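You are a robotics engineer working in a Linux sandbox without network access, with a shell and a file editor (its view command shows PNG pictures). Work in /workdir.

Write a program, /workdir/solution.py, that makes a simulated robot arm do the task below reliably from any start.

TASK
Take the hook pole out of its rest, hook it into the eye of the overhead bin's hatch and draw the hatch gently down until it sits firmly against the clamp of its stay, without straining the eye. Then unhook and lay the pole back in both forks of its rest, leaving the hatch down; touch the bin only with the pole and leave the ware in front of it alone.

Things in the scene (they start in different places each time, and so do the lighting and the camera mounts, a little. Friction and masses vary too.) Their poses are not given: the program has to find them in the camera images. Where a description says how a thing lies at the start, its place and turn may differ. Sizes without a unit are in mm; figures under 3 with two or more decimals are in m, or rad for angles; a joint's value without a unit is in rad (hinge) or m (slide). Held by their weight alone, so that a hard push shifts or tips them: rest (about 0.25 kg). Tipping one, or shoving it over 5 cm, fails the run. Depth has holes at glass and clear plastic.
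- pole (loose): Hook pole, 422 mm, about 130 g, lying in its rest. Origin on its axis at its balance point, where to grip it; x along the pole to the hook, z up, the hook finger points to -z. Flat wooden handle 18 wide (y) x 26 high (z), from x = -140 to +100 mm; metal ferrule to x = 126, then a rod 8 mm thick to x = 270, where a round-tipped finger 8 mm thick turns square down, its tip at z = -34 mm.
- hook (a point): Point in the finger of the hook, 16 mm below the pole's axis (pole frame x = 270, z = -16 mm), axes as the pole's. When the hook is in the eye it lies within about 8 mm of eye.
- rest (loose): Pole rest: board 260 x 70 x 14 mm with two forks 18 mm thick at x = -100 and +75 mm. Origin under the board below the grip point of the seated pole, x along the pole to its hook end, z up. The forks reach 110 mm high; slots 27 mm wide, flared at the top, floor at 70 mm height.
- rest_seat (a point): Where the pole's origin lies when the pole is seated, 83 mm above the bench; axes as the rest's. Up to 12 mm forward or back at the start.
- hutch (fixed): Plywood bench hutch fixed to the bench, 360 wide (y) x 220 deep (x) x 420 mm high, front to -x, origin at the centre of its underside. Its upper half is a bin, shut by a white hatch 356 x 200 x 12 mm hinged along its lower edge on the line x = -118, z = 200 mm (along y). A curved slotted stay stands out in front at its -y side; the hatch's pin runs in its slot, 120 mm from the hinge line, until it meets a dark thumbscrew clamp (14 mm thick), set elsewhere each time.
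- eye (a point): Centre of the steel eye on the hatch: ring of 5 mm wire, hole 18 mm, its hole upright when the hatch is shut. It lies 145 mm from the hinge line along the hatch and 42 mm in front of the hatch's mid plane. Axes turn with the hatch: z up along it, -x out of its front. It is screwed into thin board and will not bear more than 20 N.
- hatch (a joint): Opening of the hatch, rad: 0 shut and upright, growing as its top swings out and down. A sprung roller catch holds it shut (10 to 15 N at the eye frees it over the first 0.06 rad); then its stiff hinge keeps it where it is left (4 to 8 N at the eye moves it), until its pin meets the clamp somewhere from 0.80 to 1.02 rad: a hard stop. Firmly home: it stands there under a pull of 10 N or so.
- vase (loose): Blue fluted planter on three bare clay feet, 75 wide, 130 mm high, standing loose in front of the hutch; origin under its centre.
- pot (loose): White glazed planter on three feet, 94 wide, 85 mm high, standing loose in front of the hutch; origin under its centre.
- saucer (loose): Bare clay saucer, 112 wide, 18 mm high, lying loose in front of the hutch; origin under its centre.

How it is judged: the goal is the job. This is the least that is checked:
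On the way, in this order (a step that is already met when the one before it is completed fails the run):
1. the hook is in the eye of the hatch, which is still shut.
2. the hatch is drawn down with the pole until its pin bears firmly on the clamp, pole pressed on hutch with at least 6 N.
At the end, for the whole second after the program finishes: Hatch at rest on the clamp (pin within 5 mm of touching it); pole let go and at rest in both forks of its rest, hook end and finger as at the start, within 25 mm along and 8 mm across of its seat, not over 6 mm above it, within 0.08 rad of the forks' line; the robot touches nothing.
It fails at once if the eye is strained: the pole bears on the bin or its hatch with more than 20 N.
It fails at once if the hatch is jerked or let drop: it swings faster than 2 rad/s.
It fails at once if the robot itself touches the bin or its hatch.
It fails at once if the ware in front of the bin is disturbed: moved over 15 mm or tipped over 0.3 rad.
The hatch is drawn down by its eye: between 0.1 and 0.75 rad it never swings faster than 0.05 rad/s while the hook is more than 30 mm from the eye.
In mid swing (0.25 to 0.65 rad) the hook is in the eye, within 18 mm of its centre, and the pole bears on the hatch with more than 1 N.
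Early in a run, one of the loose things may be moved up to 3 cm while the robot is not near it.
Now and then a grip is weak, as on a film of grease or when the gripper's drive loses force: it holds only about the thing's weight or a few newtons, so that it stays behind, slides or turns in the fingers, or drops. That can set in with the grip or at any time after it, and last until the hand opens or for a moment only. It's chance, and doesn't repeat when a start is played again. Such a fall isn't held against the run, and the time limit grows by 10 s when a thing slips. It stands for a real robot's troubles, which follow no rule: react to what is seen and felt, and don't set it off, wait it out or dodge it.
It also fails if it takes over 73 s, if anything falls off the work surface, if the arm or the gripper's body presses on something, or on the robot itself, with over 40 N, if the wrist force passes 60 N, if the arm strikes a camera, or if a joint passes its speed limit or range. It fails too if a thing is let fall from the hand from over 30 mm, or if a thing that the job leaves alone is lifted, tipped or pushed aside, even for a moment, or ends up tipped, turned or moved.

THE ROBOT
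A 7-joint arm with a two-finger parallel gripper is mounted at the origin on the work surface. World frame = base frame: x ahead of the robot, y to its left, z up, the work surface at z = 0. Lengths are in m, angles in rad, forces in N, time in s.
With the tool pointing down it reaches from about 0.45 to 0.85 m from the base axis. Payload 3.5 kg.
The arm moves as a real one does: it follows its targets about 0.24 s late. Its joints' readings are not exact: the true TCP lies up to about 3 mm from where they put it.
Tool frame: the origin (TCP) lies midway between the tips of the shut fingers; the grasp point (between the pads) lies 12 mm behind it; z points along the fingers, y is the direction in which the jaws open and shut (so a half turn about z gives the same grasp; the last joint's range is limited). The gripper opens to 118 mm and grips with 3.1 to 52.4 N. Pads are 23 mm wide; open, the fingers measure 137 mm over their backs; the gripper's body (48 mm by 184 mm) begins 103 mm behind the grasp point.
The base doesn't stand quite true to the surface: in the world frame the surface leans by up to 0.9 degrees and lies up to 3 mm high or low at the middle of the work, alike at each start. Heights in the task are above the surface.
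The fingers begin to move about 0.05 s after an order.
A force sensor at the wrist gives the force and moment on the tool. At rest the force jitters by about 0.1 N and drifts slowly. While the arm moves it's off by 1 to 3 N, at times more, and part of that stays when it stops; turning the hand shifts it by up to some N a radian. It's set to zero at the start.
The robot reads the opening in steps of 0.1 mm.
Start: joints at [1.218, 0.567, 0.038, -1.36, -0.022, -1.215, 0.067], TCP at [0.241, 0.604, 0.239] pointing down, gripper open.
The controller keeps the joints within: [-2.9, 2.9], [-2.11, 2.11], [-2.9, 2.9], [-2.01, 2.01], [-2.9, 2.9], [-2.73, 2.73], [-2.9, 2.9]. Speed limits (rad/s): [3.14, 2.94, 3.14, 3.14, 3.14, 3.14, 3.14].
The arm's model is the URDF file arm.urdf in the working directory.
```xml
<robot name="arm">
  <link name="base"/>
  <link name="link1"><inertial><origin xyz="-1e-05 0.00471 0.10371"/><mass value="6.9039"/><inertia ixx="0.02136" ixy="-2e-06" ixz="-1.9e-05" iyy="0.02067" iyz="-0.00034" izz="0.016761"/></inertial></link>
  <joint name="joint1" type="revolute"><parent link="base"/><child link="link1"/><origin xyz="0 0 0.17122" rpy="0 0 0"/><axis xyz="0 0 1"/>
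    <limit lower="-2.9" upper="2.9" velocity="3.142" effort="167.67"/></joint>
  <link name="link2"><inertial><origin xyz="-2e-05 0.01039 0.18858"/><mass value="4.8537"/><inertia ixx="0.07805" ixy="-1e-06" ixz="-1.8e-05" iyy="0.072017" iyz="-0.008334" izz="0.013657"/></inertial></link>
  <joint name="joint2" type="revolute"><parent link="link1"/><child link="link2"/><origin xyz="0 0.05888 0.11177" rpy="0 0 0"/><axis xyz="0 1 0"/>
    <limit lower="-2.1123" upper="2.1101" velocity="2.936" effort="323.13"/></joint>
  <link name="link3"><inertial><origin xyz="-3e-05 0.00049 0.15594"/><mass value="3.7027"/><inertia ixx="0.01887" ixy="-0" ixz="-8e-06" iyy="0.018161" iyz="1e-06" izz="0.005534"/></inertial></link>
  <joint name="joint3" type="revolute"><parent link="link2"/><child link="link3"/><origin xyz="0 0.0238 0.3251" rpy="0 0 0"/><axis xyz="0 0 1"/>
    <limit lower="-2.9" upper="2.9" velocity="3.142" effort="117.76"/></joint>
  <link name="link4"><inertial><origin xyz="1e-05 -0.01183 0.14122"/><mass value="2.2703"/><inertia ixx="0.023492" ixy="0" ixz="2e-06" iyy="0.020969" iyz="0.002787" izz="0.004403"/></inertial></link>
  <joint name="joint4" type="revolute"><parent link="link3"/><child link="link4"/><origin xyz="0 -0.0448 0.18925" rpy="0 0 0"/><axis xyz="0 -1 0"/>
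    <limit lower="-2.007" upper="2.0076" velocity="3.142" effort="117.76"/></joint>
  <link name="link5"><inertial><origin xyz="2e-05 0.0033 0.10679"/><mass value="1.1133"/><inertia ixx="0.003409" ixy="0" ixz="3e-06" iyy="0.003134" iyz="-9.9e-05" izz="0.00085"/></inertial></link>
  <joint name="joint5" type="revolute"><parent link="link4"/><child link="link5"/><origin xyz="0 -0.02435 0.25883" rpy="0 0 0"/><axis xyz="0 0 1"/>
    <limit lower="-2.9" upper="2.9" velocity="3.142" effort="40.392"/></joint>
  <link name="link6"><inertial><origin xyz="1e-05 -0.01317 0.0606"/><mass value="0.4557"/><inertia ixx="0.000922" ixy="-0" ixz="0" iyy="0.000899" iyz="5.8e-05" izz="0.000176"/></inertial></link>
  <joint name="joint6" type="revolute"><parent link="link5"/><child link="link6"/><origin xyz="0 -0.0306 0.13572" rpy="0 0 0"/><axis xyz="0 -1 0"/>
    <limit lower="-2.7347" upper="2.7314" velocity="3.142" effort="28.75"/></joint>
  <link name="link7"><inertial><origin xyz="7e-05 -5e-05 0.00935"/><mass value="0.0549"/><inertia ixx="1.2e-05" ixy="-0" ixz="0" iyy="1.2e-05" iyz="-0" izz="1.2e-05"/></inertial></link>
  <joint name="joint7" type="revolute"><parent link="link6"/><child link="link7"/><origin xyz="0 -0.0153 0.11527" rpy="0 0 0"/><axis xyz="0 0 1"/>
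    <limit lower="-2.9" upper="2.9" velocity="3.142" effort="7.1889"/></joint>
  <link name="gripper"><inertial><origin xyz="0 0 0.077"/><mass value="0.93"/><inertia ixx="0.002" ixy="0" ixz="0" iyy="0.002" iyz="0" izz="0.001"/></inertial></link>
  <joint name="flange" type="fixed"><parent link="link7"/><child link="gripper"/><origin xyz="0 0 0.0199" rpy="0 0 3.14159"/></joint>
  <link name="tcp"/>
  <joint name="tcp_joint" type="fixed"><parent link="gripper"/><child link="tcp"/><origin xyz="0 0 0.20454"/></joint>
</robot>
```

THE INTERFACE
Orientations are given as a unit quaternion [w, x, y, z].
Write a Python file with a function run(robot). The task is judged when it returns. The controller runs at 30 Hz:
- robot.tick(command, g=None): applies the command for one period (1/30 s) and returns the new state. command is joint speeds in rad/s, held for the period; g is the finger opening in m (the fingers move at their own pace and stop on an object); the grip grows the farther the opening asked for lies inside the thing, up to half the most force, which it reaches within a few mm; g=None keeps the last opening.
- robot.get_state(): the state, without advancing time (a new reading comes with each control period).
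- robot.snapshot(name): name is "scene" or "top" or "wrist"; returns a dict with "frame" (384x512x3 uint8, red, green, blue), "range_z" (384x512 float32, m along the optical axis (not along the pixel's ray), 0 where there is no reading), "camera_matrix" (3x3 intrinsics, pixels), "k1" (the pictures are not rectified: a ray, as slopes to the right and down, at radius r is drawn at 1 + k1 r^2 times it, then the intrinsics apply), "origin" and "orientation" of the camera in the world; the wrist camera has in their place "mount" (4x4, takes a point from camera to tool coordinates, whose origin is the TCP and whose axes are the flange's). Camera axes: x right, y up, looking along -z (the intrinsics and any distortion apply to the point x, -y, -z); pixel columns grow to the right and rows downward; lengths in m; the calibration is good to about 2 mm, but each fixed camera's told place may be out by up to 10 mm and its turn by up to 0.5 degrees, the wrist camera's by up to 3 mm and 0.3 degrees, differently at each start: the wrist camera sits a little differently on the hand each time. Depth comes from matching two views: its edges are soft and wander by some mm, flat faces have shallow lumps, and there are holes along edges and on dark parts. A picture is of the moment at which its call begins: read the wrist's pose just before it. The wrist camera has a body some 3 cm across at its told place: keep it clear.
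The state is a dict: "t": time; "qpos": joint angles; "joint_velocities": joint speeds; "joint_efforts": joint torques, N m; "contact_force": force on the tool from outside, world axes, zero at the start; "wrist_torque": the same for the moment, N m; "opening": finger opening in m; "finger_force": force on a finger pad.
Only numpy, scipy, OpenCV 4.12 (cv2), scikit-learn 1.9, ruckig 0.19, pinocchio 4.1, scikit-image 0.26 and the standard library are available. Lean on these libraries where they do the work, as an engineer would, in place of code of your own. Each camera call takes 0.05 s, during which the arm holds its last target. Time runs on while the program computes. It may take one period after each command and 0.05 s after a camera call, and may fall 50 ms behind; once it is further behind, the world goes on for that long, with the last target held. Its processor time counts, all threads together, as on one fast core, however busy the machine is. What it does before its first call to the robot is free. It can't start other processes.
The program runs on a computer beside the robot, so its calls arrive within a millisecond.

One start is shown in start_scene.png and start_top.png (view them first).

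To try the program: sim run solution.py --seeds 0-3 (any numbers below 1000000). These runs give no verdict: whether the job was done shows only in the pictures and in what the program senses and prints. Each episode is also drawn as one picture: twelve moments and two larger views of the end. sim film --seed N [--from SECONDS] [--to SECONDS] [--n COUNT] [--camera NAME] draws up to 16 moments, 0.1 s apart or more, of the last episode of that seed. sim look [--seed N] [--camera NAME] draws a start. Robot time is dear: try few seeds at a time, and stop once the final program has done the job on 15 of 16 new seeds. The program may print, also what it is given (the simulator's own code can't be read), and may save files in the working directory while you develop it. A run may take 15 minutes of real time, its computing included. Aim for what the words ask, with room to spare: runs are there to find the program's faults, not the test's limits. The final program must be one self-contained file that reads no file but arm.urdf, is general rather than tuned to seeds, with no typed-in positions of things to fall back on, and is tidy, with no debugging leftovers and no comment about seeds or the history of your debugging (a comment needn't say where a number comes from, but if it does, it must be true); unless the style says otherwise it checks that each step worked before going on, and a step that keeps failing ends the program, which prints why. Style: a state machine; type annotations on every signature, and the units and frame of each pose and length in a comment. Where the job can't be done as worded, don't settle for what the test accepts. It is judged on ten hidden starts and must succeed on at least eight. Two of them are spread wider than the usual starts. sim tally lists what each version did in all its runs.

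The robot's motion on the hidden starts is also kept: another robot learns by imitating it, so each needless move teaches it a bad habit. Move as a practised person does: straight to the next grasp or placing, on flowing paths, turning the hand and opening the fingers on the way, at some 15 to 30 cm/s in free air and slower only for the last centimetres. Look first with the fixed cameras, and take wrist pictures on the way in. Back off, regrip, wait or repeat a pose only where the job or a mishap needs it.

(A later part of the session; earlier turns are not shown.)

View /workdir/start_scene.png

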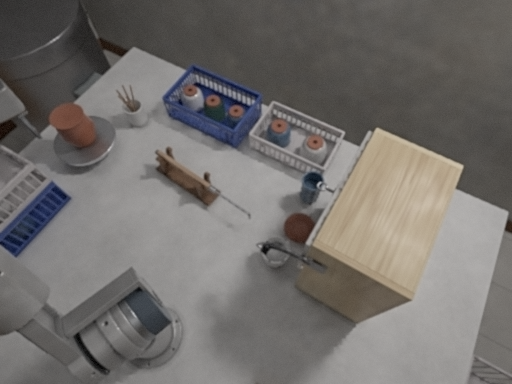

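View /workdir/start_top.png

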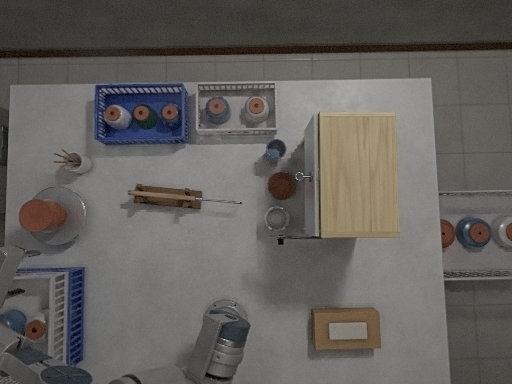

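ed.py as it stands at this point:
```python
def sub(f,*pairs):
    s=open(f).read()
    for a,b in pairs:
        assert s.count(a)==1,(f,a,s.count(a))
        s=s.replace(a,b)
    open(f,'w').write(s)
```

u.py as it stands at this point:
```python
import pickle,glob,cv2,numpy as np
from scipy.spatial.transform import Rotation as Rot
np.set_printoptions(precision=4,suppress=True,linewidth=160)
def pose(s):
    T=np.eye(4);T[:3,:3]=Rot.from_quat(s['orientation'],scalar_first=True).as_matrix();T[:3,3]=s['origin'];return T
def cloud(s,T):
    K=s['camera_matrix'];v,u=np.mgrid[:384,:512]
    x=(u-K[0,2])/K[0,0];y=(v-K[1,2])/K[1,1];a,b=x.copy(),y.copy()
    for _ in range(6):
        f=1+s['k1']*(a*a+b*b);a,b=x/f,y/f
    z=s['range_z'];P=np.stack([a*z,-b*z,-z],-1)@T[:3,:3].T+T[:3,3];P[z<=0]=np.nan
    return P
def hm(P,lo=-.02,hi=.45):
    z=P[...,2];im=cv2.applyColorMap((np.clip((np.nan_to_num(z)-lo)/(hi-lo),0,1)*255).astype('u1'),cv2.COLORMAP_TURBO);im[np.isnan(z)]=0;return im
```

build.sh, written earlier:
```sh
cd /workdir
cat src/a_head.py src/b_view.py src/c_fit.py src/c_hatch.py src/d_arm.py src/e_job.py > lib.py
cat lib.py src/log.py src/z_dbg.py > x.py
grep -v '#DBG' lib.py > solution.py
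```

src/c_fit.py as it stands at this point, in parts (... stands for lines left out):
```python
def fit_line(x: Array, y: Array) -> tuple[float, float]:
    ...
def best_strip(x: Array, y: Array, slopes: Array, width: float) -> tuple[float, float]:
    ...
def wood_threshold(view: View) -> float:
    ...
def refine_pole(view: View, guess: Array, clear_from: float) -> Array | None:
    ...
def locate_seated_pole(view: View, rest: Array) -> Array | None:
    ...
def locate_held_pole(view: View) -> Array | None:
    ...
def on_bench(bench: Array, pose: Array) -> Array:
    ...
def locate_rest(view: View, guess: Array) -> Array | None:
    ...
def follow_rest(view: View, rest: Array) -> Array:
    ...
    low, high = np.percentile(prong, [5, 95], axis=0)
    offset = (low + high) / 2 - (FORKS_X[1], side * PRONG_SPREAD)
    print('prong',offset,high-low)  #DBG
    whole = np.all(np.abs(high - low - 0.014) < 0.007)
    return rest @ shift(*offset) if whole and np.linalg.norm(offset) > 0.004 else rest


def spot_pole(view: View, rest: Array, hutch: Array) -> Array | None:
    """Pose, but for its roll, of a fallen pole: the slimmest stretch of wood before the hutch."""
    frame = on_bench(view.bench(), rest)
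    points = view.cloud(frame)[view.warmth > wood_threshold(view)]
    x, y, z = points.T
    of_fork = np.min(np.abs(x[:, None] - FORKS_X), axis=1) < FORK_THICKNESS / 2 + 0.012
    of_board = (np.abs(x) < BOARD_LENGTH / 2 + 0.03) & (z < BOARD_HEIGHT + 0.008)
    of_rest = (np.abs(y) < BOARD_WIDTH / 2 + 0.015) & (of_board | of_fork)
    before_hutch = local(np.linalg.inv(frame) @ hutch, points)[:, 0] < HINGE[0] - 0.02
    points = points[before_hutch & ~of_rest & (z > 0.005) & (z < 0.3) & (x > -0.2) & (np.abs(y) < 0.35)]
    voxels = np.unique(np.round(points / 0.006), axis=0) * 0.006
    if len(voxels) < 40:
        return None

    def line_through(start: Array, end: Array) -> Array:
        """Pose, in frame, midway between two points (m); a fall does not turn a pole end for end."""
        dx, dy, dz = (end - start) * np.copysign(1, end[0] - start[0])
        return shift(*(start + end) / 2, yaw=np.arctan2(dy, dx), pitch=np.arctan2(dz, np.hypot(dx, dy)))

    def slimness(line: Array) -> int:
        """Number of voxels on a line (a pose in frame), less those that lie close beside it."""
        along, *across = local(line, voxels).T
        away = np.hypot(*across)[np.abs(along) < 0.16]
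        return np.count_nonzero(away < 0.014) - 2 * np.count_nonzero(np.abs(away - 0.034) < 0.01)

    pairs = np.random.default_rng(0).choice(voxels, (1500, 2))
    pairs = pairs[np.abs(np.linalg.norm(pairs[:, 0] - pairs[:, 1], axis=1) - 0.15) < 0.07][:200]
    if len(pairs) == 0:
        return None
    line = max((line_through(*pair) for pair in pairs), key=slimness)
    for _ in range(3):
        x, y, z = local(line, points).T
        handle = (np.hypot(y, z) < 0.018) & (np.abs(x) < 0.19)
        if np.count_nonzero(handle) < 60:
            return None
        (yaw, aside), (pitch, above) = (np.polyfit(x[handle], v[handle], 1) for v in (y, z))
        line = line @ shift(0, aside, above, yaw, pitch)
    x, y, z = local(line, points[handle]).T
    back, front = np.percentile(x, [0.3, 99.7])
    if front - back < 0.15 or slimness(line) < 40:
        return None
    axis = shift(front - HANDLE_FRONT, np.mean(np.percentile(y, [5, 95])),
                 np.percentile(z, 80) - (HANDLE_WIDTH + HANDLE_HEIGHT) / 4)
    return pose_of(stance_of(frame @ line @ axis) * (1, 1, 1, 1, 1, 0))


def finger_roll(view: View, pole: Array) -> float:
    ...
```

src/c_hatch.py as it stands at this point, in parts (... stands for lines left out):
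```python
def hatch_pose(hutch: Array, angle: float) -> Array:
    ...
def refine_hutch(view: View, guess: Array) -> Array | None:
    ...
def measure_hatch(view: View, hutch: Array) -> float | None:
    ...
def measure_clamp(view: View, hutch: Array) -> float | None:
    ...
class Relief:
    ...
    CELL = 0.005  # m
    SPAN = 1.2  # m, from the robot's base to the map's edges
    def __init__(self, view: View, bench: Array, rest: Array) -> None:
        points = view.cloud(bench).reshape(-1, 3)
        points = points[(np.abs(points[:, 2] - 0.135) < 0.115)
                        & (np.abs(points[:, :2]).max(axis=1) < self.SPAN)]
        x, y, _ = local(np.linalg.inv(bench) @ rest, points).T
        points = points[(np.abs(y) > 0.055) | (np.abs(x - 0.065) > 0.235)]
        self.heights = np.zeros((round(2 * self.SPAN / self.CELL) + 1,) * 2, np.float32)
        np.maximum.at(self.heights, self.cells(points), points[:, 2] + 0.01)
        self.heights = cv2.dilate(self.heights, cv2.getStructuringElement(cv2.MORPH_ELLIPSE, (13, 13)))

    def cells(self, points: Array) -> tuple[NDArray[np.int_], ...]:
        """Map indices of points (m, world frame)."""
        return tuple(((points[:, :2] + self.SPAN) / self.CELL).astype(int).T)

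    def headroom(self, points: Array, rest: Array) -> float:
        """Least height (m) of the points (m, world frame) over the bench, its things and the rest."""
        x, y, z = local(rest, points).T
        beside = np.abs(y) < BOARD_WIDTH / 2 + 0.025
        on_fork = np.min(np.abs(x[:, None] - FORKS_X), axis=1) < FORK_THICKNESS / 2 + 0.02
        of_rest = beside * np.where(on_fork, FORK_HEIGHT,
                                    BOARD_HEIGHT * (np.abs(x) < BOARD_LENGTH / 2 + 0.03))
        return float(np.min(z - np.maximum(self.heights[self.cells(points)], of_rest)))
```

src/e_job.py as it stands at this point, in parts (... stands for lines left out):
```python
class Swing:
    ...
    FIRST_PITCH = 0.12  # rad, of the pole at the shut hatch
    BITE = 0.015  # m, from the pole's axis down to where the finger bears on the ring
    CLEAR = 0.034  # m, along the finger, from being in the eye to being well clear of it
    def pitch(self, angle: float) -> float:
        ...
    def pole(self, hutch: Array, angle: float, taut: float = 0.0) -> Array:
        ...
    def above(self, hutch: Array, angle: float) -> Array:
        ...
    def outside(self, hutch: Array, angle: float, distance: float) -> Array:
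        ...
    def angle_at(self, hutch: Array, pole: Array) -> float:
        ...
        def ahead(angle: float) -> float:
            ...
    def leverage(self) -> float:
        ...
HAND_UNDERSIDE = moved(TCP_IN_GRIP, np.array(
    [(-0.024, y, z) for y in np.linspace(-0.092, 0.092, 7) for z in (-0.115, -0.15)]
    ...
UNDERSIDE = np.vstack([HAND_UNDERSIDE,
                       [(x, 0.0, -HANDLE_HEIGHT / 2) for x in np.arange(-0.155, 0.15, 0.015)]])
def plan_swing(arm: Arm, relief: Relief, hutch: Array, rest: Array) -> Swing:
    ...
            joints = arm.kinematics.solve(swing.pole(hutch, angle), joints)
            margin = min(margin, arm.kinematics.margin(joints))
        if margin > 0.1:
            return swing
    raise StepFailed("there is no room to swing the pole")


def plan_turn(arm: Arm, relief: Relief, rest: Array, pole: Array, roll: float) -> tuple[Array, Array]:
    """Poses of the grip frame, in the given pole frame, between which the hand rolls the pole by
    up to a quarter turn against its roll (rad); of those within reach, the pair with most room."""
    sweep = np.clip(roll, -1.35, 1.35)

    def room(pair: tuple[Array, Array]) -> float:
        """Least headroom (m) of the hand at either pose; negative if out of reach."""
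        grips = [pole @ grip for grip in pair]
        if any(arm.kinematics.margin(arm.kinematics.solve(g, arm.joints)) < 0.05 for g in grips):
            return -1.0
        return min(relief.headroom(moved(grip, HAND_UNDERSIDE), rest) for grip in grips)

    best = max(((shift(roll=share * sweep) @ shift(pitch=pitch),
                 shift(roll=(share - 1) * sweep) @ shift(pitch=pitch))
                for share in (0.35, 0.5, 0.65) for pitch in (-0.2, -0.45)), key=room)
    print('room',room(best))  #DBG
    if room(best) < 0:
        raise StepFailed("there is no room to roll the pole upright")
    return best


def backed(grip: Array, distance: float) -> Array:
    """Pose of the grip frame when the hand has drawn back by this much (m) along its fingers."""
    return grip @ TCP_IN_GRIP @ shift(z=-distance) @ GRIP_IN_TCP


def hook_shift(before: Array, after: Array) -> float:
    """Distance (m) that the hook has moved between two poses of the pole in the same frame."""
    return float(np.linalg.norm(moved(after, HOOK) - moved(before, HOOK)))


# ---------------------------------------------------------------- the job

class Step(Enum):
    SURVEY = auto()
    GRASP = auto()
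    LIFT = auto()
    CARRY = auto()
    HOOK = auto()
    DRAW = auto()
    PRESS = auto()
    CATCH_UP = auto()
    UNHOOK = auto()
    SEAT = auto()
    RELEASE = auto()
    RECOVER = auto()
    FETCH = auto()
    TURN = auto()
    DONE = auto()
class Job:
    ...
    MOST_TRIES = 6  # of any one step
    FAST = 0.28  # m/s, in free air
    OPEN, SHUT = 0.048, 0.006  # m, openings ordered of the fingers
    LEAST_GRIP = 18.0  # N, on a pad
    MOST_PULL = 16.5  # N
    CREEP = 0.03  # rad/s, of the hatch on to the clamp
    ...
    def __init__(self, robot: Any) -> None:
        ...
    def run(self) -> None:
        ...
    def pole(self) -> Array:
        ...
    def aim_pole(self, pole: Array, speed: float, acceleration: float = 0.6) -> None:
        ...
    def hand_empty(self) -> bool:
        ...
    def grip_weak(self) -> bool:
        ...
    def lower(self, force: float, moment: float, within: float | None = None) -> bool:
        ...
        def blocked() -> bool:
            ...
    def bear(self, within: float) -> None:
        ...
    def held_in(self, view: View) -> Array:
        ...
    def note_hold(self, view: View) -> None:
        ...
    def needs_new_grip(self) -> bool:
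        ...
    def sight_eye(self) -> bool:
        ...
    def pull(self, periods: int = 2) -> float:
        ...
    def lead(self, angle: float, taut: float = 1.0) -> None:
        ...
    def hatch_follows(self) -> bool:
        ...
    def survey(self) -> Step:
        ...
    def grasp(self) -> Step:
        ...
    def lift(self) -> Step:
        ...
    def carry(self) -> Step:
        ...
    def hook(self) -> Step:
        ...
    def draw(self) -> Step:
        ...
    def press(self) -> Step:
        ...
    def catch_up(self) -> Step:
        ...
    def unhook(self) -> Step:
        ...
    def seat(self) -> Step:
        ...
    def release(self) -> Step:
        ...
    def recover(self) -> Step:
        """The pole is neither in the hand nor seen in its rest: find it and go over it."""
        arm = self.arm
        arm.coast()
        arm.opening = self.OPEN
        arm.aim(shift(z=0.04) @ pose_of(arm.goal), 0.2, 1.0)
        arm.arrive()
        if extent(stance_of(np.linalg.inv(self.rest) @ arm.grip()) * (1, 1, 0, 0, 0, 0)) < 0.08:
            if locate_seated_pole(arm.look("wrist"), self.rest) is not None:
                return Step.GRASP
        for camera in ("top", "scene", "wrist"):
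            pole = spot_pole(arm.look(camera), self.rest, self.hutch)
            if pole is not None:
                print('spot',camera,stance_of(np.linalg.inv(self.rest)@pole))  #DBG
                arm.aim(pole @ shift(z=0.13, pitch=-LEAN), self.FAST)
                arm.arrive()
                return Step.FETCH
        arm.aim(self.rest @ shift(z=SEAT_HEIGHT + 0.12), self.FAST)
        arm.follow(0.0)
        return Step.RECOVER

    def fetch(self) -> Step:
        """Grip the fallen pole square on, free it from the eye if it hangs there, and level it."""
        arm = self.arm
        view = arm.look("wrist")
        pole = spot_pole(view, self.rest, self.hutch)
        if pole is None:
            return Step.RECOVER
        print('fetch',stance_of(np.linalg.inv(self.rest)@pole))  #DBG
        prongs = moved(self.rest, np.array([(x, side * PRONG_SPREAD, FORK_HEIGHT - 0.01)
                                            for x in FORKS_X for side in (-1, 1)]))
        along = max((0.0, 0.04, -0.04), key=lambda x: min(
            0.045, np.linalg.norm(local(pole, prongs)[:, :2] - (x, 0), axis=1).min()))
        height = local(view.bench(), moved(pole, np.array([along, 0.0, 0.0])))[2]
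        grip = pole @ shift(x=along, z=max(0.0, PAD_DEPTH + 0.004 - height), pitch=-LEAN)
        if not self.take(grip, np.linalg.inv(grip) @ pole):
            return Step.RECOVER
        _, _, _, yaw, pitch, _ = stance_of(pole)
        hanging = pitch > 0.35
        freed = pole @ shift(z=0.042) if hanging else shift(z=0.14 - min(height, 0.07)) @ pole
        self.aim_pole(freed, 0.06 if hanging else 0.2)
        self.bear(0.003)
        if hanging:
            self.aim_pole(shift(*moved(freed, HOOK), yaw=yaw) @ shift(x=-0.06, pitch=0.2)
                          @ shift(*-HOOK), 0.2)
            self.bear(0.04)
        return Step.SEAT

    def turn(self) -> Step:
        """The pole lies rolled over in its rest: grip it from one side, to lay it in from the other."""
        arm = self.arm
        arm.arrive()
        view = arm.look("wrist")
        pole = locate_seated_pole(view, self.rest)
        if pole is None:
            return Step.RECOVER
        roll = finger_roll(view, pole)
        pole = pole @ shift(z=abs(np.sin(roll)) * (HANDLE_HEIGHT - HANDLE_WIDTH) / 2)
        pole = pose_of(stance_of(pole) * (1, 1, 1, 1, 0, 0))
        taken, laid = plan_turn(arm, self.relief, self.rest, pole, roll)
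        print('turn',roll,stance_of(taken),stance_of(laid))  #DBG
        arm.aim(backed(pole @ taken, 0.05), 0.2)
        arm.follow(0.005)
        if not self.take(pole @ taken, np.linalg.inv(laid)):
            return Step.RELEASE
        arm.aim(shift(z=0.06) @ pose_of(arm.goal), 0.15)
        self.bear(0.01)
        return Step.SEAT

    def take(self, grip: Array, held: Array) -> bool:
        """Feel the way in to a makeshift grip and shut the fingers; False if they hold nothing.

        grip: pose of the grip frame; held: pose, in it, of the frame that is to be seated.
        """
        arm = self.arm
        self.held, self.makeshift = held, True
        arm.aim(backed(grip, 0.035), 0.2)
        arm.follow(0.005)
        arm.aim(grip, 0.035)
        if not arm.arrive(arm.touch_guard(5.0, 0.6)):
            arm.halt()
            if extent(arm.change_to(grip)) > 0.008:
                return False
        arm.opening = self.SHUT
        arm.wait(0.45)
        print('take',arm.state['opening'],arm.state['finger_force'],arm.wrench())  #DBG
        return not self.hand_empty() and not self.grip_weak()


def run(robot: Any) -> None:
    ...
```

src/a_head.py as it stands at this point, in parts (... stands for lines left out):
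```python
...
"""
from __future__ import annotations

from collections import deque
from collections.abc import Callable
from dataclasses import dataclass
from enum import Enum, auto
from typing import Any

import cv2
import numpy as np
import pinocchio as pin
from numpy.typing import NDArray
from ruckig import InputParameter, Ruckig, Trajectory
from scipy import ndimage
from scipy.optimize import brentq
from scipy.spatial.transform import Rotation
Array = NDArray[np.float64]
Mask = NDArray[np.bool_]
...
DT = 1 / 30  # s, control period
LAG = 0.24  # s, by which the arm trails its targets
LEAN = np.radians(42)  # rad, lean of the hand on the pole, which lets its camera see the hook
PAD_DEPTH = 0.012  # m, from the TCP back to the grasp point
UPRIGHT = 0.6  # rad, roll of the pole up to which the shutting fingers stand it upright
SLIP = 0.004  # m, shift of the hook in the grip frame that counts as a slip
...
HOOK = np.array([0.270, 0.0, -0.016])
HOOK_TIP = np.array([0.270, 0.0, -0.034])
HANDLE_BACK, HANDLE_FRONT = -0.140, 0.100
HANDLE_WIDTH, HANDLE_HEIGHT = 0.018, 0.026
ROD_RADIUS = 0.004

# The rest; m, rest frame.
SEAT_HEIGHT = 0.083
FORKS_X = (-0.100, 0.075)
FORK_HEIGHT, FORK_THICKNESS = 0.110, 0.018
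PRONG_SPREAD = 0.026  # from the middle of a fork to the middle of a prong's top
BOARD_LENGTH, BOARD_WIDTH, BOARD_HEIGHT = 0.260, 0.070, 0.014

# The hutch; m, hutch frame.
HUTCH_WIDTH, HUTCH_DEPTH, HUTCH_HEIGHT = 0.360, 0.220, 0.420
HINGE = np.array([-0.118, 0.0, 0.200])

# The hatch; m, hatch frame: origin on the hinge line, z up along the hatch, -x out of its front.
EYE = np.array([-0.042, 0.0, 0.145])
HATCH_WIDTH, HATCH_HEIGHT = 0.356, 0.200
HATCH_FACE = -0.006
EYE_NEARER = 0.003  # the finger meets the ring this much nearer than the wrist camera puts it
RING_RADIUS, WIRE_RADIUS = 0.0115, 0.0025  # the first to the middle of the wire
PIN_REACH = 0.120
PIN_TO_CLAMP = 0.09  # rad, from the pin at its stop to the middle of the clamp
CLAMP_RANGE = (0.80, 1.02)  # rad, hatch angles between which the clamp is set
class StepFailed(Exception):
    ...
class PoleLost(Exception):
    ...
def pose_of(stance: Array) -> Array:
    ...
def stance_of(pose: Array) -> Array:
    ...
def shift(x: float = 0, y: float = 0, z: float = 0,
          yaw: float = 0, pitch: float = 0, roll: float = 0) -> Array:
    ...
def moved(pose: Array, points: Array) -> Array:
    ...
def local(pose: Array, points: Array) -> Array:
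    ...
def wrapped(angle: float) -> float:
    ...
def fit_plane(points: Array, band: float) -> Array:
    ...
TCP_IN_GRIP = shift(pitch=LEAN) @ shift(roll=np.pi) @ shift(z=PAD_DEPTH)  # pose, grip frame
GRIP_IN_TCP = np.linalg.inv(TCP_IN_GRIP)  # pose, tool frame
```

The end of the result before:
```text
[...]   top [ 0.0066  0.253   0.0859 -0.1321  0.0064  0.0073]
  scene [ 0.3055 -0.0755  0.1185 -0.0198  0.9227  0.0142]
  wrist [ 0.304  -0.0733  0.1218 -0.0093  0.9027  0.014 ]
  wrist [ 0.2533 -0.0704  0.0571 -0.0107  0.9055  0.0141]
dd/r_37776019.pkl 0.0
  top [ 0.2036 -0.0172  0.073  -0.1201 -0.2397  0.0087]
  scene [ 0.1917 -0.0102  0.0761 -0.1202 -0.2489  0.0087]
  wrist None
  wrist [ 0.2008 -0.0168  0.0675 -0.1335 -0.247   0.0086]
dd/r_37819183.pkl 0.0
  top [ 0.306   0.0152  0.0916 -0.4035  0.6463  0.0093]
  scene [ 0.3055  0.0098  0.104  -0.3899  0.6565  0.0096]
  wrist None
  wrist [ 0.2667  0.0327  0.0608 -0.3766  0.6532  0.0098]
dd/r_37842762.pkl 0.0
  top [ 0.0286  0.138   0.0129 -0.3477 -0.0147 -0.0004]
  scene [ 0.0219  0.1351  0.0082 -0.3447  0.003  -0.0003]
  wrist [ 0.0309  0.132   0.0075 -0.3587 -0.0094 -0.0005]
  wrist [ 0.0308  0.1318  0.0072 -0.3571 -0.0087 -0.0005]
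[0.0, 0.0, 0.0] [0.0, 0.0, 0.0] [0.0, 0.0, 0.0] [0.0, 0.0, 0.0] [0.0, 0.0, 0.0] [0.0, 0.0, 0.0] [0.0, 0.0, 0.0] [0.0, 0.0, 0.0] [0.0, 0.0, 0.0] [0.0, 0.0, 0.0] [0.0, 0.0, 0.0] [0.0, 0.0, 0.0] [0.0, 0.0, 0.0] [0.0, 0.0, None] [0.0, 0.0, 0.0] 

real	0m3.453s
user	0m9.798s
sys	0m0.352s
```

```bash
cd /workdir; python3 - <<'E'
from ed import sub
sub('src/c_fit.py',("def spot_pole(view: View, rest: Array, hutch: Array) -> Array | None:","def spot_pole(view: View, rest: Array, hutch: Array, relief: Relief) -> Array | None:"),
('''    if len(voxels) < 40:''','''    of_clutter = (voxels[:, 2] > 0.04) & (voxels[:, 2] < relief.height_at(moved(frame, voxels)))
    voxels = voxels[~of_clutter]
    if len(voxels) < 40:'''),
("(z < 0.3) & (x > -0.2) & (np.abs(y) < 0.35)]","(z < 0.3) & (x > -0.2) & (np.abs(y) < 0.35)]"))
sub('src/c_hatch.py',('''        return tuple(((points[:, :2] + self.SPAN) / self.CELL).astype(int).T)
''','''        within = np.clip(points[:, :2], -self.SPAN, self.SPAN)
        return tuple(((within + self.SPAN) / self.CELL).astype(int).T)

    def height_at(self, points: Array) -> Array:
        """Height (m) over the bench of what stands at the points (m, world frame)."""
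        return self.heights[self.cells(points)]
'''),("np.maximum(self.heights[self.cells(points)], of_rest)","np.maximum(self.height_at(points), of_rest)"),
('''        points = points[(np.abs(points[:, 2] - 0.135) < 0.115)
                        & (np.abs(points[:, :2]).max(axis=1) < self.SPAN)]
''','''        points = points[(points[:, 2] > 0.02) & (points[:, 2] < 0.25)]
'''))
s=open('src/e_job.py').read()
s=s.replace("spot_pole(arm.look(camera), self.rest, self.hutch)","spot_pole(arm.look(camera), self.rest, self.hutch, self.relief)").replace("spot_pole(view, self.rest, self.hutch)","spot_pole(view, self.rest, self.hutch, self.relief)")
open('src/e_job.py','w').write(s)
E
cat > mk.sh <<'E'
sh build.sh; (cat x.py; echo "DROP={0.4059:5.3,0.3835:6.2,0.3984:8.3,0.411:10.2,0.3854:12.6,0.3955:16.2,0.4209:5.7}"; cat src/drop.py) > xd.py
E
sh mk.sh;  sim run xd.py --seeds 0,2,5 | grep -v -e printed
```

```text
seed 0: ran (18.23 s)
  peaks (forces smoothed over 0.04 s; joint_speed as a share of its limit): {'wrist_N': 7.27, 'joint_speed': 0.55}
    SURVEY 0.0; GRASP 2.02; LIFT 3.98; held [-0.0005 -0.0009 -0.0017  0.0009  0.0007 -0.    ] 26.182534396648407
    CARRY 4.52; 0.0 0.5
    The grip has gone weak.
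    SEAT 5.63; The pole has left the hand.
    RECOVER 5.9; spot top [ 0.1229  0.001   0.083  -0.1368 -0.3098  0.006 ]
    FETCH 8.32; fetch [ 0.1273 -0.0092  0.0776 -0.1556 -0.2632  0.0057]
    take 0.018000000000000002 26.041653156280518 [-0.1581 -1.3631  0.8462 -0.2207  0.0255 -0.0164]
    SEAT 11.77; prong [ 0.0018 -0.003 ] [0.0167 0.0161]
    touch [-0.0008  0.0002  0.0888  0.0013 -0.0006  0.0014]
    RELEASE 14.65; seated [-0.0014  0.0018  0.0828  0.0112 -0.0017 -3.1177]
    GRASP 16.58; TURN 16.63; room -0.045387272585817026
    Stopped at step TURN: there is no room to roll the pole upright.
    gap 0.133 saved d/r_40315519.pkl
seed 2: ran (45.93 s)
  peaks (forces smoothed over 0.04 s; joint_speed as a share of its limit): {'wrist_N': 11.98, 'joint_speed': 0.55}
    SURVEY 0.0; GRASP 2.12; LIFT 4.15; held [ 0.0002 -0.0005 -0.0009 -0.0028 -0.0024  0.    ] 26.19661420583725
    CARRY 4.68; 0.0 0.5
    HOOK 7.32; DRAW 8.63; The pole has left the hand.
    RECOVER 8.9; spot top [ 0.567   0.0424  0.1541 -0.1366  0.988   0.0115]
    FETCH 11.22; fetch [ 0.5594  0.0342  0.1317 -0.1678  0.9894  0.0108]
    take 0.017856 19.629995226860046 [-0.1849 -0.0192  0.1384  0.5924 -0.1595 -0.0147]
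    The pole has left the hand.
    RECOVER 14.8; spot top [ 0.5593  0.0501  0.1417 -0.2247  0.9821  0.0092]
    FETCH 16.85; fetch [ 0.5611  0.0391  0.1317 -0.1944  0.9914  0.0101]
    take 0.018000000000000002 25.847352147102356 [-0.3494  0.5118  0.0431  0.6152 -0.2069 -0.0556]
    SEAT 21.73; prong [-0.0004  0.0005] [0.0165 0.016 ]
    touch [-0.0011 -0.      0.0905  0.0016 -0.0009  0.0014]
    RELEASE 25.52; seated [-0.0014 -0.001   0.0833  0.0012 -0.003   0.    ]
    GRASP 27.45; LIFT 29.2; held [ 0.0002 -0.0006 -0.0007 -0.0014  0.0004  0.    ] 26.197084486484528
    CARRY 29.73; 0.0 0.5
    HOOK 32.33; DRAW 33.65; PRESS 37.88; pressed [ 0.9078  0.927   2.9332 12.353  12.353 ] [ 0.007 -0.001  0.002  0.001  0.004  0.005  0.011  0.018  0.023  0.026  0.024  0.021]
    UNHOOK 38.9; after 0.9349757938128589
    SEAT 40.45; prong [-0.0001 -0.0011] [0.0158 0.0141]
    touch [-0.0004  0.0004  0.0837  0.0001 -0.001   0.0015]
    RELEASE 43.38; seated [-0.     -0.0002  0.0833 -0.0082 -0.0019  0.    ]
    Done: the hatch is on its clamp and the pole is in its rest.
    unhook dM [0.4  0.03 0.74] gap 0.133 saved d/r_40894367.pkl
    WEAK [13.9667 14.5333] 18 [19.63    6.6646  4.5328  4.1319  4.0405  4.0189  4.0136  4.0122]
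seed 5: ran (41.53 s, 0.08 s of it while the program computed)
  peaks (forces smoothed over 0.04 s; joint_speed as a share of its limit): {'wrist_N': 61.01, 'joint_speed': 0.58}
    SURVEY 0.0; GRASP 2.18; LIFT 4.15; held [-0.0005 -0.0008 -0.0004 -0.0028 -0.0005 -0.    ] 26.19933307170868
    CARRY 4.68; 0.1 0.5
    HOOK 7.02; DRAW 8.33; PRESS 12.18; pressed [ 0.7994  0.8061  2.9157 12.6592 12.6644] [ 0.012 -0.     0.001  0.001  0.004  0.005  0.007  0.009  0.012  0.013  0.011  0.016]
    UNHOOK 13.75; after 0.8116362808121709
    SEAT 15.27; HELD NONE
    prong [-0.0003 -0.0011] [0.0159 0.014 ]
    The pole has left the hand.
    RECOVER 16.8; spot top [ 0.0388  0.0539  0.02   -0.0126 -0.0043  0.004 ]
    FETCH 19.1; fetch [ 0.0441  0.051   0.0149 -0.0207  0.0063  0.0039]
    RECOVER 20.98; spot wrist [ 0.045   0.0565  0.0069  0.0023 -0.0017  0.0042]
    FETCH 23.18; fetch [ 0.0445  0.0567  0.0067  0.0006 -0.0018  0.0042]
    RECOVER 25.07; spot wrist [ 0.0455  0.0565  0.0069  0.0036 -0.0026  0.0042]
    FETCH 27.27; fetch [ 0.0442  0.0568  0.0067  0.0015 -0.0009  0.0042]
    RECOVER 29.15; spot wrist [ 0.0449  0.0566  0.0069  0.0036 -0.0024  0.0042]
    FETCH 31.35; fetch [ 0.0443  0.0568  0.0066  0.0011 -0.0009  0.0042]
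    RECOVER 33.23; spot wrist [ 0.0449  0.0564  0.0069  0.0033 -0.0029  0.0042]
    FETCH 35.43; fetch [ 0.0444  0.0567  0.0066  0.0006 -0.0012  0.0042]
    RECOVER 37.32; spot wrist [ 0.0455  0.0565  0.0069  0.0031 -0.0025  0.0042]
    FETCH 39.52; fetch [ 0.0442  0.0567  0.0066  0.0015 -0.0011  0.0042]
    Stopped at step RECOVER: it keeps failing.
    unhook dM [0.07 0.03 0.07] gap 0.233 saved d/r_40666896.pkl
seed 0 drawn, picture: /workdir/pics/film_39_0.png
seed 2 drawn, picture: /workdir/pics/film_39_2.png
seed 5 drawn, picture: /workdir/pics/film_39_5.png
3 run
```

```bash
cd /workdir; mv d/r_40* dd/; cat > t13.py <<'E'
from u import *
from lib import *
K=Kinematics()
for f in sorted(glob.glob('d/r_3*'))[:12]:
    L,S=pickle.load(open(f,'rb'));S=S[:-1]
    V=[View(x,K.tcp(st['qpos'])) for n,st,x in S[:3]]
    r0=find_rest(V[0],V[0].bench());rel=Relief(V[0],V[0].bench(),r0);rest=locate_rest(V[2],r0);q0=S[2][1]['qpos'];print(stance_of(rest)[[0,1,3]])
    for p in (-.2,-.45,-.73):
        o=[]
        for r in (-1.05,-.88,-.68,-.47,-.3,.3,.47,.68,.88,1.05):
            g=rest@shift(z=.08,roll=r)@shift(pitch=p);P=moved(g,HAND_UNDERSIDE)
            q=K.solve(g,q0)
            o.append('%4.0f/%4.0f%s'%(1e3*np.min(local(rest,P)[:,2]-rel.height_at(P)),1e3*rel.headroom(P,rest),'!' if K.margin(q)<.05 else ' '))
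        print(p,*o)
E
python3 t13.py
```

```text
[ 0.5819  0.3246 -1.5352]
-0.2  -75/ -75!  -55/ -55   -31/ -31    -6/  -6    13/  13   126/  34   107/  38    82/  29!   58/  19!   38/  35!
-0.45  -64/ -64!  -42/ -42   -16/ -16    11/  11    31/  31   141/ 119   121/ 121    94/  94!   68/  68!   46/  46!
-0.73  -53/ -53   -30/ -30    -2/  -2    25/  25    44/  44   151/ 151   130/ 130   102/ 102    75/  75!   51/  51!
[ 0.5459  0.2408 -1.4411]
-0.2  -59/ -59   -35/ -35    -7/  -7   107/  38   126/  34   126/  34   107/  38    82/  29!   58/  19!   38/  35!
-0.45  -49/ -49   -34/ -34    -8/  -8    39/  39   141/ 119   141/ 119   121/ 121    94/  94!   68/  68!   46/  46!
-0.73  -61/ -61   -38/ -38   -10/ -10    20/  20    75/  75   151/ 151   130/ 130!  102/ 102!   75/  75!   51/  51!
[ 0.4921  0.2461 -1.8153]
-0.2   -1/  -1    24/  19    71/  29   107/  38   126/  34   126/  34   107/  38!   82/  29!   58/  19!   38/  35!
-0.45   11/  11    49/  49    94/  94   121/ 121   141/ 119   141/ 119   121/ 121!   94/  94!   68/  68!   46/  46!
-0.73   16/  16    63/  63   102/ 102   130/ 130   151/ 151   151/ 151!  130/ 130!  102/ 102!   75/  75!   51/  51!
[ 0.4255  0.2983 -1.3601]
-0.2    8/   8    57/  19    82/  29   107/  38   126/  34   126/  34   107/  38!   82/  29!   58/  19!   38/  35!
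-0.45   46/  46    68/  68    94/  94   121/ 121   141/ 119   141/ 119!  121/ 121!   94/  94!   68/  68!   46/  46!
-0.73   51/  51    75/  75   102/ 102   130/ 130   151/ 151   151/ 151!  130/ 130!  102/ 102!   75/  75!   51/  51!
[ 0.5663  0.3317 -1.6858]
-0.2  -75/ -75!  -61/ -61   -37/ -37   -12/ -12    13/  13   124/  34    58/  38!   25/  25!   -8/  -8!  -71/ -71!
-0.45  -73/ -73   -51/ -51   -25/ -25     2/   2    22/  22   141/ 119   121/ 121    94/  94!   68/  68!   46/  46!
-0.73  -69/ -69   -46/ -46   -19/ -19     9/   9    30/  30   151/ 151   130/ 130   102/ 102!   75/  75    51/  51 
[ 0.4987  0.3075 -1.4628]
-0.2   27/  27    52/  19    79/  29    91/  38   126/  34   126/  34   107/  38!   82/  29!    1/   1!  -62/ -62!
-0.45   27/  27    67/  67    94/  94   121/ 121   141/ 119   141/ 119   121/ 121    94/  94!   68/  68!   46/  46!
-0.73   21/  21    66/  66   102/ 102   130/ 130   151/ 151   151/ 151   130/ 130!  102/ 102!   75/  75!   51/  51!
[ 0.5394  0.2316 -1.4046]
-0.2   12/  12    40/  19    82/  29   107/  38   126/  34   126/  34   107/  38    82/  29!   58/  19!   38/  35!
-0.45  -49/ -49   -22/ -22     9/   9    39/  39   141/ 119   141/ 119   121/ 121!   94/  94!   68/  68!   46/  46!
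-0.73  -46/ -46   -40/ -40   -12/ -12    47/  47   151/ 151   151/ 151   130/ 130!  102/ 102!   75/  75!   51/  51!
[ 0.5144  0.2036 -1.6033]
-0.2    4/   4    40/  19    82/  29   107/  38   126/  34   126/  34   107/  38!   82/  29!   58/  19!   38/  35!
-0.45  -52/ -52   -25/ -25    94/  94   121/ 121   141/ 119   141/ 119   121/ 121!   94/  94!   68/  68!   46/  46!
-0.73  -48/ -48   -20/ -20    18/  18   130/ 130   151/ 151   151/ 151!  130/ 130!  102/ 102!   75/  75!   51/  51!
[ 0.4827  0.2213 -1.8264]
-0.2   22/  22    55/  19    82/  29   107/  38   126/  34   126/  34   107/  38!   82/  29!   58/  19!   38/  35!
-0.45   24/  24    68/  68    94/  94   121/ 121   141/ 119   141/ 119   121/ 121!   94/  94!   68/  68!   46/  46!
-0.73   33/  33    75/  75   102/ 102   130/ 130   151/ 151   151/ 151!  130/ 130!  102/ 102!   75/  75!   51/  51!
[ 0.4823  0.2927 -1.7878]
-0.2   15/  15    47/  19    82/  29   107/  38   126/  34   125/  34    99/  38!   82/  29!  -40/ -40!  -80/ -80!
-0.45   26/  26    64/  64    94/  94   121/ 121   141/ 119   141/ 119   121/ 121!   94/  94!   68/  68!  -39/ -39!
-0.73   27/  27    62/  62   102/ 102   130/ 130   151/ 151   151/ 151   130/ 130!  102/ 102!   75/  75!   51/  51!
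[ 0.4497  0.2285 -1.3317]
-0.2   38/  35    58/  19    82/  29   107/  38   126/  34   126/  34!  107/  38!   82/  29!   58/  19!   38/  35!
-0.45   46/  46    68/  68    94/  94   121/ 121   141/ 119   141/ 119!  121/ 121!   94/  94!   68/  68!   46/  46!
-0.73   51/  51    75/  75   102/ 102   130/ 130   151/ 151   151/ 151!  130/ 130!  102/ 102!   75/  75!   51/  51!
[ 0.4112  0.3551 -1.3555]
-0.2   24/  24    46/  19    56/  29    52/  38    55/  34    88/  34    17/  17!  -17/ -17!  -42/ -42!  -77/ -77!
-0.45   28/  28    66/  66    94/  94   121/ 121   141/ 119   141/ 119   121/ 121!   94/  94!   68/  68!   46/  46!
-0.73   51/  51    75/  75   102/ 102   130/ 130   151/ 151   151/ 151!  130/ 130!  102/ 102!   75/  75!   51/  51!
```

```bash
cd /workdir; python3 - <<'E'
from ed import sub
s=open('src/e_job.py').read()
i=s.index('def plan_turn');j=s.index('def backed')
s=s[:i]+'''def plan_turn(arm: Arm, relief: Relief, rest: Array, pole: Array, roll: float) -> tuple[Array, Array]:
    """Poses of the grip frame, in the given pole frame, between which the hand rolls the pole
    back against its roll (rad): by up to a quarter turn, as far as reach and clutter allow."""
    def feasible(grip: Array) -> bool:
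        """Whether the hand can come in to this pose."""
        return (relief.headroom(moved(grip, HAND_UNDERSIDE), rest) > 0.0 and arm.kinematics.margin(
            arm.kinematics.solve(backed(grip, 0.04), arm.joints)) > 0.04)

    grips = {}
    for tilt, pitch in product(np.linspace(-1.1, 1.1, 21), (-0.2, -0.45, -0.7)):
        grip = shift(roll=tilt) @ shift(pitch=pitch)
        if tilt not in grips and feasible(pole @ grip):
            grips[tilt] = grip
    if len(grips) < 5:
        raise StepFailed("there is no room to roll the pole upright")
    sweep = np.clip(roll, -1.45, 1.45)
    taken, laid = min(product(grips, grips),
                      key=lambda pair: abs(pair[0] - pair[1] - sweep) + 0.1 * abs(sum(pair)))
    return grips[taken], grips[laid]


def plan_fetch(rest: Array, pole: Array) -> Array:
    """Pose of the grip frame for a fallen pole: square on, the fingers clear of bench and rest."""
    fingers = np.array(list(product((-0.012, 0.012), (-0.029, 0.029), (-0.012, 0.02, 0.05))))

    def grasp_point(along: float, aside: float) -> Array:
        """Pose of the pole, moved so far (m) in its own frame and raised if it is on the bench."""
        height = local(rest, moved(pole, np.array([along, 0.0, 0.0])))[2]
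        return pole @ shift(along, aside, max(0.0, PAD_DEPTH + 0.004 - height))

    points = [grasp_point(along, aside) for along in (0.0, 0.04, -0.04, 0.08, -0.08)
              for aside in (0.0, 0.009, -0.009)]
    best = max(points, key=lambda point: min(0.012, rest_gap(local(rest, moved(point, fingers))).min()))
    return best @ shift(pitch=-LEAN)


'''+s[j:]
i=s.index('        prongs = moved(self.rest');j=s.index('        if not self.take(grip, np')
s=s[:i]+"        grip = plan_fetch(self.rest, pole)\n"+s[j:]
open('src/e_job.py','w').write(s)
sub('src/e_job.py',
("        if not self.take(grip, np.linalg.inv(grip) @ pole):\n","        held = np.linalg.inv(grip) @ pole\n        held[1, 3] = 0.0  # the shutting fingers centre the pole\n        if not self.take(grip, held):\n"),
("        _, _, _, yaw, pitch, _ = stance_of(pole)\n","        pole = grip @ held\n        _, _, height, yaw, pitch, _ = stance_of(pole)\n"),
("shift(z=0.14 - min(height, 0.07)) @ pole","shift(z=max(0.06, 0.14 - height)) @ pole"),
('''        arm.aim(backed(grip, 0.035), 0.2)
        arm.follow(0.005)
        arm.aim(grip, 0.035)
''','''        arm.aim(backed(grip, 0.03), 0.2)
        arm.follow(0.002)
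        arm.aim(grip, 0.016)
'''),
('''        arm.aim(backed(pole @ taken, 0.05), 0.2)
        arm.follow(0.005)
''','''        arm.aim(backed(pole @ taken, 0.04), 0.2)
        arm.follow(0.005)
'''))
sub('src/a_head.py',("from typing import","from itertools import product\nfrom typing import"),
("BOARD_LENGTH, BOARD_WIDTH, BOARD_HEIGHT = 0.260, 0.070, 0.014\n","BOARD_LENGTH, BOARD_WIDTH, BOARD_HEIGHT = 0.260, 0.070, 0.014\n"))
sub('src/c_fit.py',('''    of_fork = np.min(np.abs(x[:, None] - FORKS_X), axis=1) < FORK_THICKNESS / 2 + 0.012
    of_board = (np.abs(x) < BOARD_LENGTH / 2 + 0.03) & (z < BOARD_HEIGHT + 0.008)
    of_rest = (np.abs(y) < BOARD_WIDTH / 2 + 0.015) & (of_board | of_fork)
''','''    of_rest = rest_gap(points) < 0.003 + 0.01 * local(frame, view.camera[:3, 3])[2]
'''),
('def spot_pole(','''def rest_gap(points: Array) -> Array:
    """Distance (m) of points (rest frame) from the boxes round the rest's board and forks."""
    boxes = [(np.mean(FORKS_X), BOARD_LENGTH, BOARD_HEIGHT),
             *((x, FORK_THICKNESS, FORK_HEIGHT) for x in FORKS_X)]
    return np.min([np.linalg.norm(np.maximum(
        np.abs(points - (x, 0, 0)) - (length / 2, BOARD_WIDTH / 2, height), 0), axis=1)
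        for x, length, height in boxes], axis=0)


def spot_pole('''))
E
sh mk.sh; python3 - <<'E'
from u import *
from lib import *
K=Kinematics()
L,S=pickle.load(open('dd/r_37550417.pkl','rb'));S=S[:-1]
V=[View(x,K.tcp(st['qpos'])) for n,st,x in S]
rest=locate_rest(V[2],find_rest(V[0],V[0].bench()));P=V[1].cloud(rest)[V[1].warmth>.2];P=P[(abs(P[:,1])<.04)&(P[:,2]<.02)];print(np.percentile(P[:,0],[.2,99.8]))
P=V[-3].cloud(rest)[V[-3].warmth>.2];P=P[(abs(P[:,1])<.04)&(P[:,2]<.12)&(P[:,0]<.2)];print(np.percentile(P,[.2,99.8],axis=0))
E
sim run xd.py --seeds 0,1,5,6 | grep -v -e printed
```

```text
[-0.1384  0.0699]
[[-0.0732 -0.0314  0.0118]
 [ 0.0747  0.0304  0.1102]]
seed 0: ran (71.52 s)
  peaks (forces smoothed over 0.04 s; joint_speed as a share of its limit): {'wrist_N': 56.59, 'joint_speed': 0.58}
    SURVEY 0.0; GRASP 2.02; LIFT 3.98; held [-0.0005 -0.0009 -0.0017  0.0009  0.0007 -0.    ] 26.182534396648407
    CARRY 4.52; 0.0 0.5
    The grip has gone weak.
    SEAT 5.63; The pole has left the hand.
    RECOVER 5.9; spot top [ 0.1226  0.001   0.0818 -0.1382 -0.3021  0.006 ]
    FETCH 8.32; fetch [ 0.1271 -0.0092  0.0777 -0.1557 -0.262   0.0057]
    take 0.018000000000000002 25.8567613363266 [-0.2455 -1.4567 -0.0444 -0.275   0.0185 -0.0064]
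    SEAT 12.7; prong [ 0.002 -0.003] [0.0171 0.0165]
    touch [ 0.0023  0.0021  0.108  -0.0024  0.0032  0.0033]
    RELEASE 14.52; seated [ 0.0026  0.0034  0.0828 -0.0042 -0.0021 -3.1157]
    GRASP 16.45; TURN 16.5; turn -3.1255056858062744 [ 0.      0.      0.     -0.4147 -0.5814 -0.6757] [ 0.      0.      0.      0.2473 -0.3799  0.5978]
    take 0.027072000000000002 26.19235266050964 [ 0.4302 -1.3379 -0.9102 -0.0039 -0.5347  0.0325]
    SEAT 21.53; prong [ 0.0009 -0.001 ] [0.0164 0.0135]
    touch [ 0.      0.0009  0.1135 -0.0003  0.0005  0.0006]
    RELEASE 23.62; seated [-0.003  -0.0004  0.0828  0.0405 -0.0027  3.1312]
    GRASP 25.58; TURN 25.63; turn -3.1240837574005127 [ 0.      0.      0.     -0.4147 -0.5814 -0.6757] [ 0.      0.      0.      0.4767 -0.5339  0.7927]
    take 0.027072000000000002 26.190824356890516 [-0.1335 -1.2247 -1.5377  0.0086 -0.5423  0.0075]
    SEAT 30.7; prong [ 0.0027 -0.0011] [0.0158 0.0134]
    touch [-0.0005  0.0006  0.0997  0.0004 -0.0015  0.0016]
    RELEASE 33.42; seated [-0.001   0.0054  0.0918 -0.0251  0.0214 -2.0401]
    GRASP 35.65; TURN 35.7; turn -2.0235133171081543 [ 0.      0.      0.     -0.4767 -0.5339 -0.7927] [ 0.      0.      0.      0.5303 -0.4808  0.9029]
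    take 0.028656 26.171136037737597 [-2.0515 -2.0546 10.6087 -0.1395  1.3737  0.1519]
    SEAT 40.83; prong [0.0024 0.0024] [0.016  0.0135]
    touch [-0.001   0.0004  0.1033  0.0013 -0.0015  0.0018]
    RELEASE 43.52; seated [-0.0055  0.0009  0.0853 -0.0099 -0.0022  0.    ]
    GRASP 45.82; The grip is not sound.
    RELEASE 47.57; seated [-0.0061 -0.0049  0.0828 -0.0025 -0.0021  0.    ]
    GRASP 48.8; LIFT 50.58; held [ 0.0002 -0.0009 -0.0008 -0.0002  0.0001  0.    ] 26.171501576900482
    CARRY 51.12; 0.0 0.5
    HOOK 53.58; DRAW 54.9; PRESS 59.3; pressed [ 0.9656  0.9848  3.6532 13.262  13.262 ] [ 0.012 -0.     0.001 -0.001  0.001  0.003  0.004  0.006  0.01   0.015  0.021  0.018]
    UNHOOK 60.18; The pole has slipped in the fingers.
    slip 61.7333 [ 0.0098 -0.0007  0.0012  0.0177 -0.1672  0.0028] 26.19314120267518
    after 0.9797780515356473
    SEAT 61.73; The pole has left the hand.
    RECOVER 62.62; spot top [ 0.3445 -0.029   0.0976 -0.2043  0.5966  0.0043]
    FETCH 65.0; fetch [ 0.3422 -0.0366  0.0946 -0.1907  0.6123  0.0046]
    take 0.017856 26.097751557826996 [-0.3321 -1.3205  0.9361  0.3213 -0.0476 -0.0346]
    Stopped at step SEAT: it keeps failing.
    unhook dM [3.76 0.6  0.66] gap 0.133 saved d/r_42397135.pkl
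seed 1: ran (21.05 s)
  peaks (forces smoothed over 0.04 s; joint_speed as a share of its limit): {'wrist_N': 9.74, 'joint_speed': 0.56}
    SURVEY 0.0; GRASP 2.02; LIFT 3.95; held [-0.      0.002  -0.0016 -0.0025  0.0006  0.    ] 26.174914240837097
    CARRY 4.48; 0.0 0.5
    The pole has left the hand.
    RECOVER 6.78; spot top [ 0.2249 -0.1253  0.0087 -0.3932 -0.0035  0.0048]
    FETCH 9.6; fetch [ 0.2382 -0.118   0.0092 -0.3846 -0.0022  0.0049]
    take 0.025776 26.19943767786026 [-0.7276  0.9937  1.696   0.009   0.0649 -0.0218]
    SEAT 14.25; prong [ 0.0016 -0.0011] [0.0154 0.0155]
    touch [-0.0008  0.0004  0.1032  0.0015 -0.0003  0.0016]
    RELEASE 16.7; seated [ 0.0017 -0.0076  0.091   0.0338  0.0249  2.1213]
    GRASP 18.63; TURN 18.68; turn 2.136058807373047 [ 0.      0.      0.      0.4065 -0.1986  1.1411] [ 0.      0.      0.     -0.0656 -0.1891 -0.3362]
    Stopped at step TURN: the path leaves the arm's reach.
    gap 0.133 saved d/r_41751632.pkl
seed 5: ran (45.77 s, 0.07 s of it while the program computed)
  peaks (forces smoothed over 0.04 s; joint_speed as a share of its limit): {'wrist_N': 43.73, 'joint_speed': 0.58}
    SURVEY 0.0; GRASP 2.18; LIFT 4.15; held [-0.0005 -0.0008 -0.0004 -0.0028 -0.0005 -0.    ] 26.19933307170868
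    CARRY 4.68; 0.1 0.5
    HOOK 7.02; DRAW 8.33; PRESS 12.18; pressed [ 0.7994  0.8061  2.9157 12.6592 12.6644] [ 0.012 -0.     0.001  0.001  0.004  0.005  0.007  0.009  0.012  0.013  0.011  0.016]
    UNHOOK 13.75; after 0.8116362808121709
    SEAT 15.27; HELD NONE
    prong [-0.0003 -0.0011] [0.0159 0.014 ]
    The pole has left the hand.
    RECOVER 16.8; spot top [ 0.0412  0.0569  0.0195 -0.0429  0.012   0.0036]
    FETCH 19.07; fetch [ 0.0443  0.0502  0.0151 -0.0186  0.0069  0.0039]
    RECOVER 21.48; spot wrist [ 0.0445  0.05    0.0156 -0.0227  0.0102  0.0039]
    FETCH 23.68; fetch [ 0.0436  0.05    0.0151 -0.02    0.0081  0.0039]
    RECOVER 26.07; spot wrist [ 0.0445  0.0499  0.0157 -0.0234  0.0107  0.0039]
    FETCH 28.27; fetch [ 0.0437  0.0501  0.0151 -0.0203  0.0082  0.0039]
    RECOVER 30.65; spot wrist [ 0.0448  0.05    0.0157 -0.0233  0.0103  0.0039]
    FETCH 32.85; fetch [ 0.0444  0.0501  0.0151 -0.0199  0.0075  0.0039]
    RECOVER 35.23; spot wrist [ 0.0447  0.05    0.0157 -0.0228  0.0094  0.0039]
    FETCH 37.43; fetch [ 0.0441  0.0502  0.0151 -0.0204  0.0077  0.0039]
    RECOVER 39.82; spot wrist [ 0.0444  0.0501  0.0156 -0.0223  0.0101  0.0039]
    FETCH 42.02; fetch [ 0.0437  0.0503  0.0151 -0.0205  0.0083  0.0039]
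    Stopped at step RECOVER: it keeps failing.
    unhook dM [0.07 0.03 0.07] gap 0.233 saved d/r_42088218.pkl
seed 6: ran (54.5 s)
  peaks (forces smoothed over 0.04 s; joint_speed as a share of its limit): {'wrist_N': 50.48, 'joint_speed': 0.6}
    SURVEY 0.0; GRASP 1.98; LIFT 3.88; held [ 0.0005 -0.0012 -0.0007  0.0007  0.0012  0.    ] 26.190011501312256
    CARRY 4.42; 0.0 0.45
    HELD NONE
    SEAT 6.03; The pole has left the hand.
    RECOVER 6.28; spot top [ 0.2279  0.0001  0.0579  0.0001 -0.1697  0.0099]
    FETCH 8.87; fetch [ 0.2286 -0.0001  0.0571 -0.0191 -0.1853  0.0098]
    take 0.024336 22.905177185330103 [-0.7737 -1.5463  5.8041 -0.0649  0.0759  0.101 ]
    SEAT 13.32; prong [ 0.0028 -0.0002] [0.0165 0.0154]
    touch [0.0008 0.001  0.1089 0.0001 0.003  0.0018]
    RELEASE 15.43; seated [-0.0017  0.0035  0.0829 -0.0045 -0.0016 -3.1135]
    GRASP 17.33; TURN 17.38; turn -3.132854461669922 [ 0.      0.      0.     -0.155  -0.1269 -0.8899] [ 0.      0.      0.      0.2473 -0.3799  0.5978]
    take 0.029952 26.19447494873384 [-0.1732 -0.7364 -0.3648  0.5716 -0.5732  0.0373]
    SEAT 22.35; prong [ 0.0019 -0.002 ] [0.0169 0.0137]
    touch [-0.0005  0.0007  0.1134  0.0051  0.0039 -0.0002]
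    RELEASE 24.5; seated [-0.0032 -0.0009  0.0751 -0.0024  0.0065 -1.7532]
    GRASP 26.47; TURN 26.52; turn -1.7113871574401855 [ 0.      0.      0.     -0.155  -0.1269 -0.8899] [ 0.      0.      0.      0.2473 -0.3799  0.5978]
    take 0.028656 26.13957945315633 [-0.0827 -1.0198 -0.7352  0.6079 -0.5563  0.0383]
    SEAT 31.48; prong [ 0.0018 -0.0025] [0.0162 0.014 ]
    touch [-0.0002  0.001   0.1023  0.0016  0.0002  0.0035]
    RELEASE 34.03; seated [-0.0053  0.0011  0.083  -0.0175 -0.0032  0.    ]
    GRASP 35.97; LIFT 37.75; held [ 0.0005 -0.0009 -0.0008 -0.0008  0.0018  0.    ] 26.191136240959167
    CARRY 38.28; 0.0 0.45
    HOOK 40.55; DRAW 41.87; PRESS 46.42; pressed [ 0.9993  1.014   3.9315 11.9145 11.9145] [0.005 0.005 0.004 0.006 0.005 0.008 0.011 0.014 0.014 0.02  0.023 0.028 0.02 ]
    UNHOOK 47.53; The pole has slipped in the fingers.
    slip 49.05 [ 0.0087 -0.0008  0.001   0.0181 -0.1443  0.0025] 26.188164077466354
    after 1.020591089956704
    SEAT 49.05; The pole has slipped in the fingers.
    slip 50.2667 [ 0.0219 -0.001   0.0032  0.0047 -0.1448  0.0007] 26.168717443943024
    prong [ 0. -0.] [0.0166 0.0139]
    touch [-0.0013  0.0004  0.0827  0.0018 -0.0009  0.0016]
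    RELEASE 51.88; seated [-0.0031 -0.0003  0.0829 -0.0069 -0.0024  0.    ]
    Done: the hatch is on its clamp and the pole is in its rest.
    unhook dM [3.67 0.13 0.56] gap 0.133 saved d/r_42156979.pkl
    WEAK [12.35   12.8833] 17 [22.9018 22.9058 22.9047 22.9045 22.9052 22.9052 22.9032 22.9043]
seed 0 drawn, picture: /workdir/pics/film_43_0.png
seed 1 drawn, picture: /workdir/pics/film_43_1.png
seed 5 drawn, picture: /workdir/pics/film_43_5.png
seed 6 drawn, picture: /workdir/pics/film_43_6.png
4 run
```

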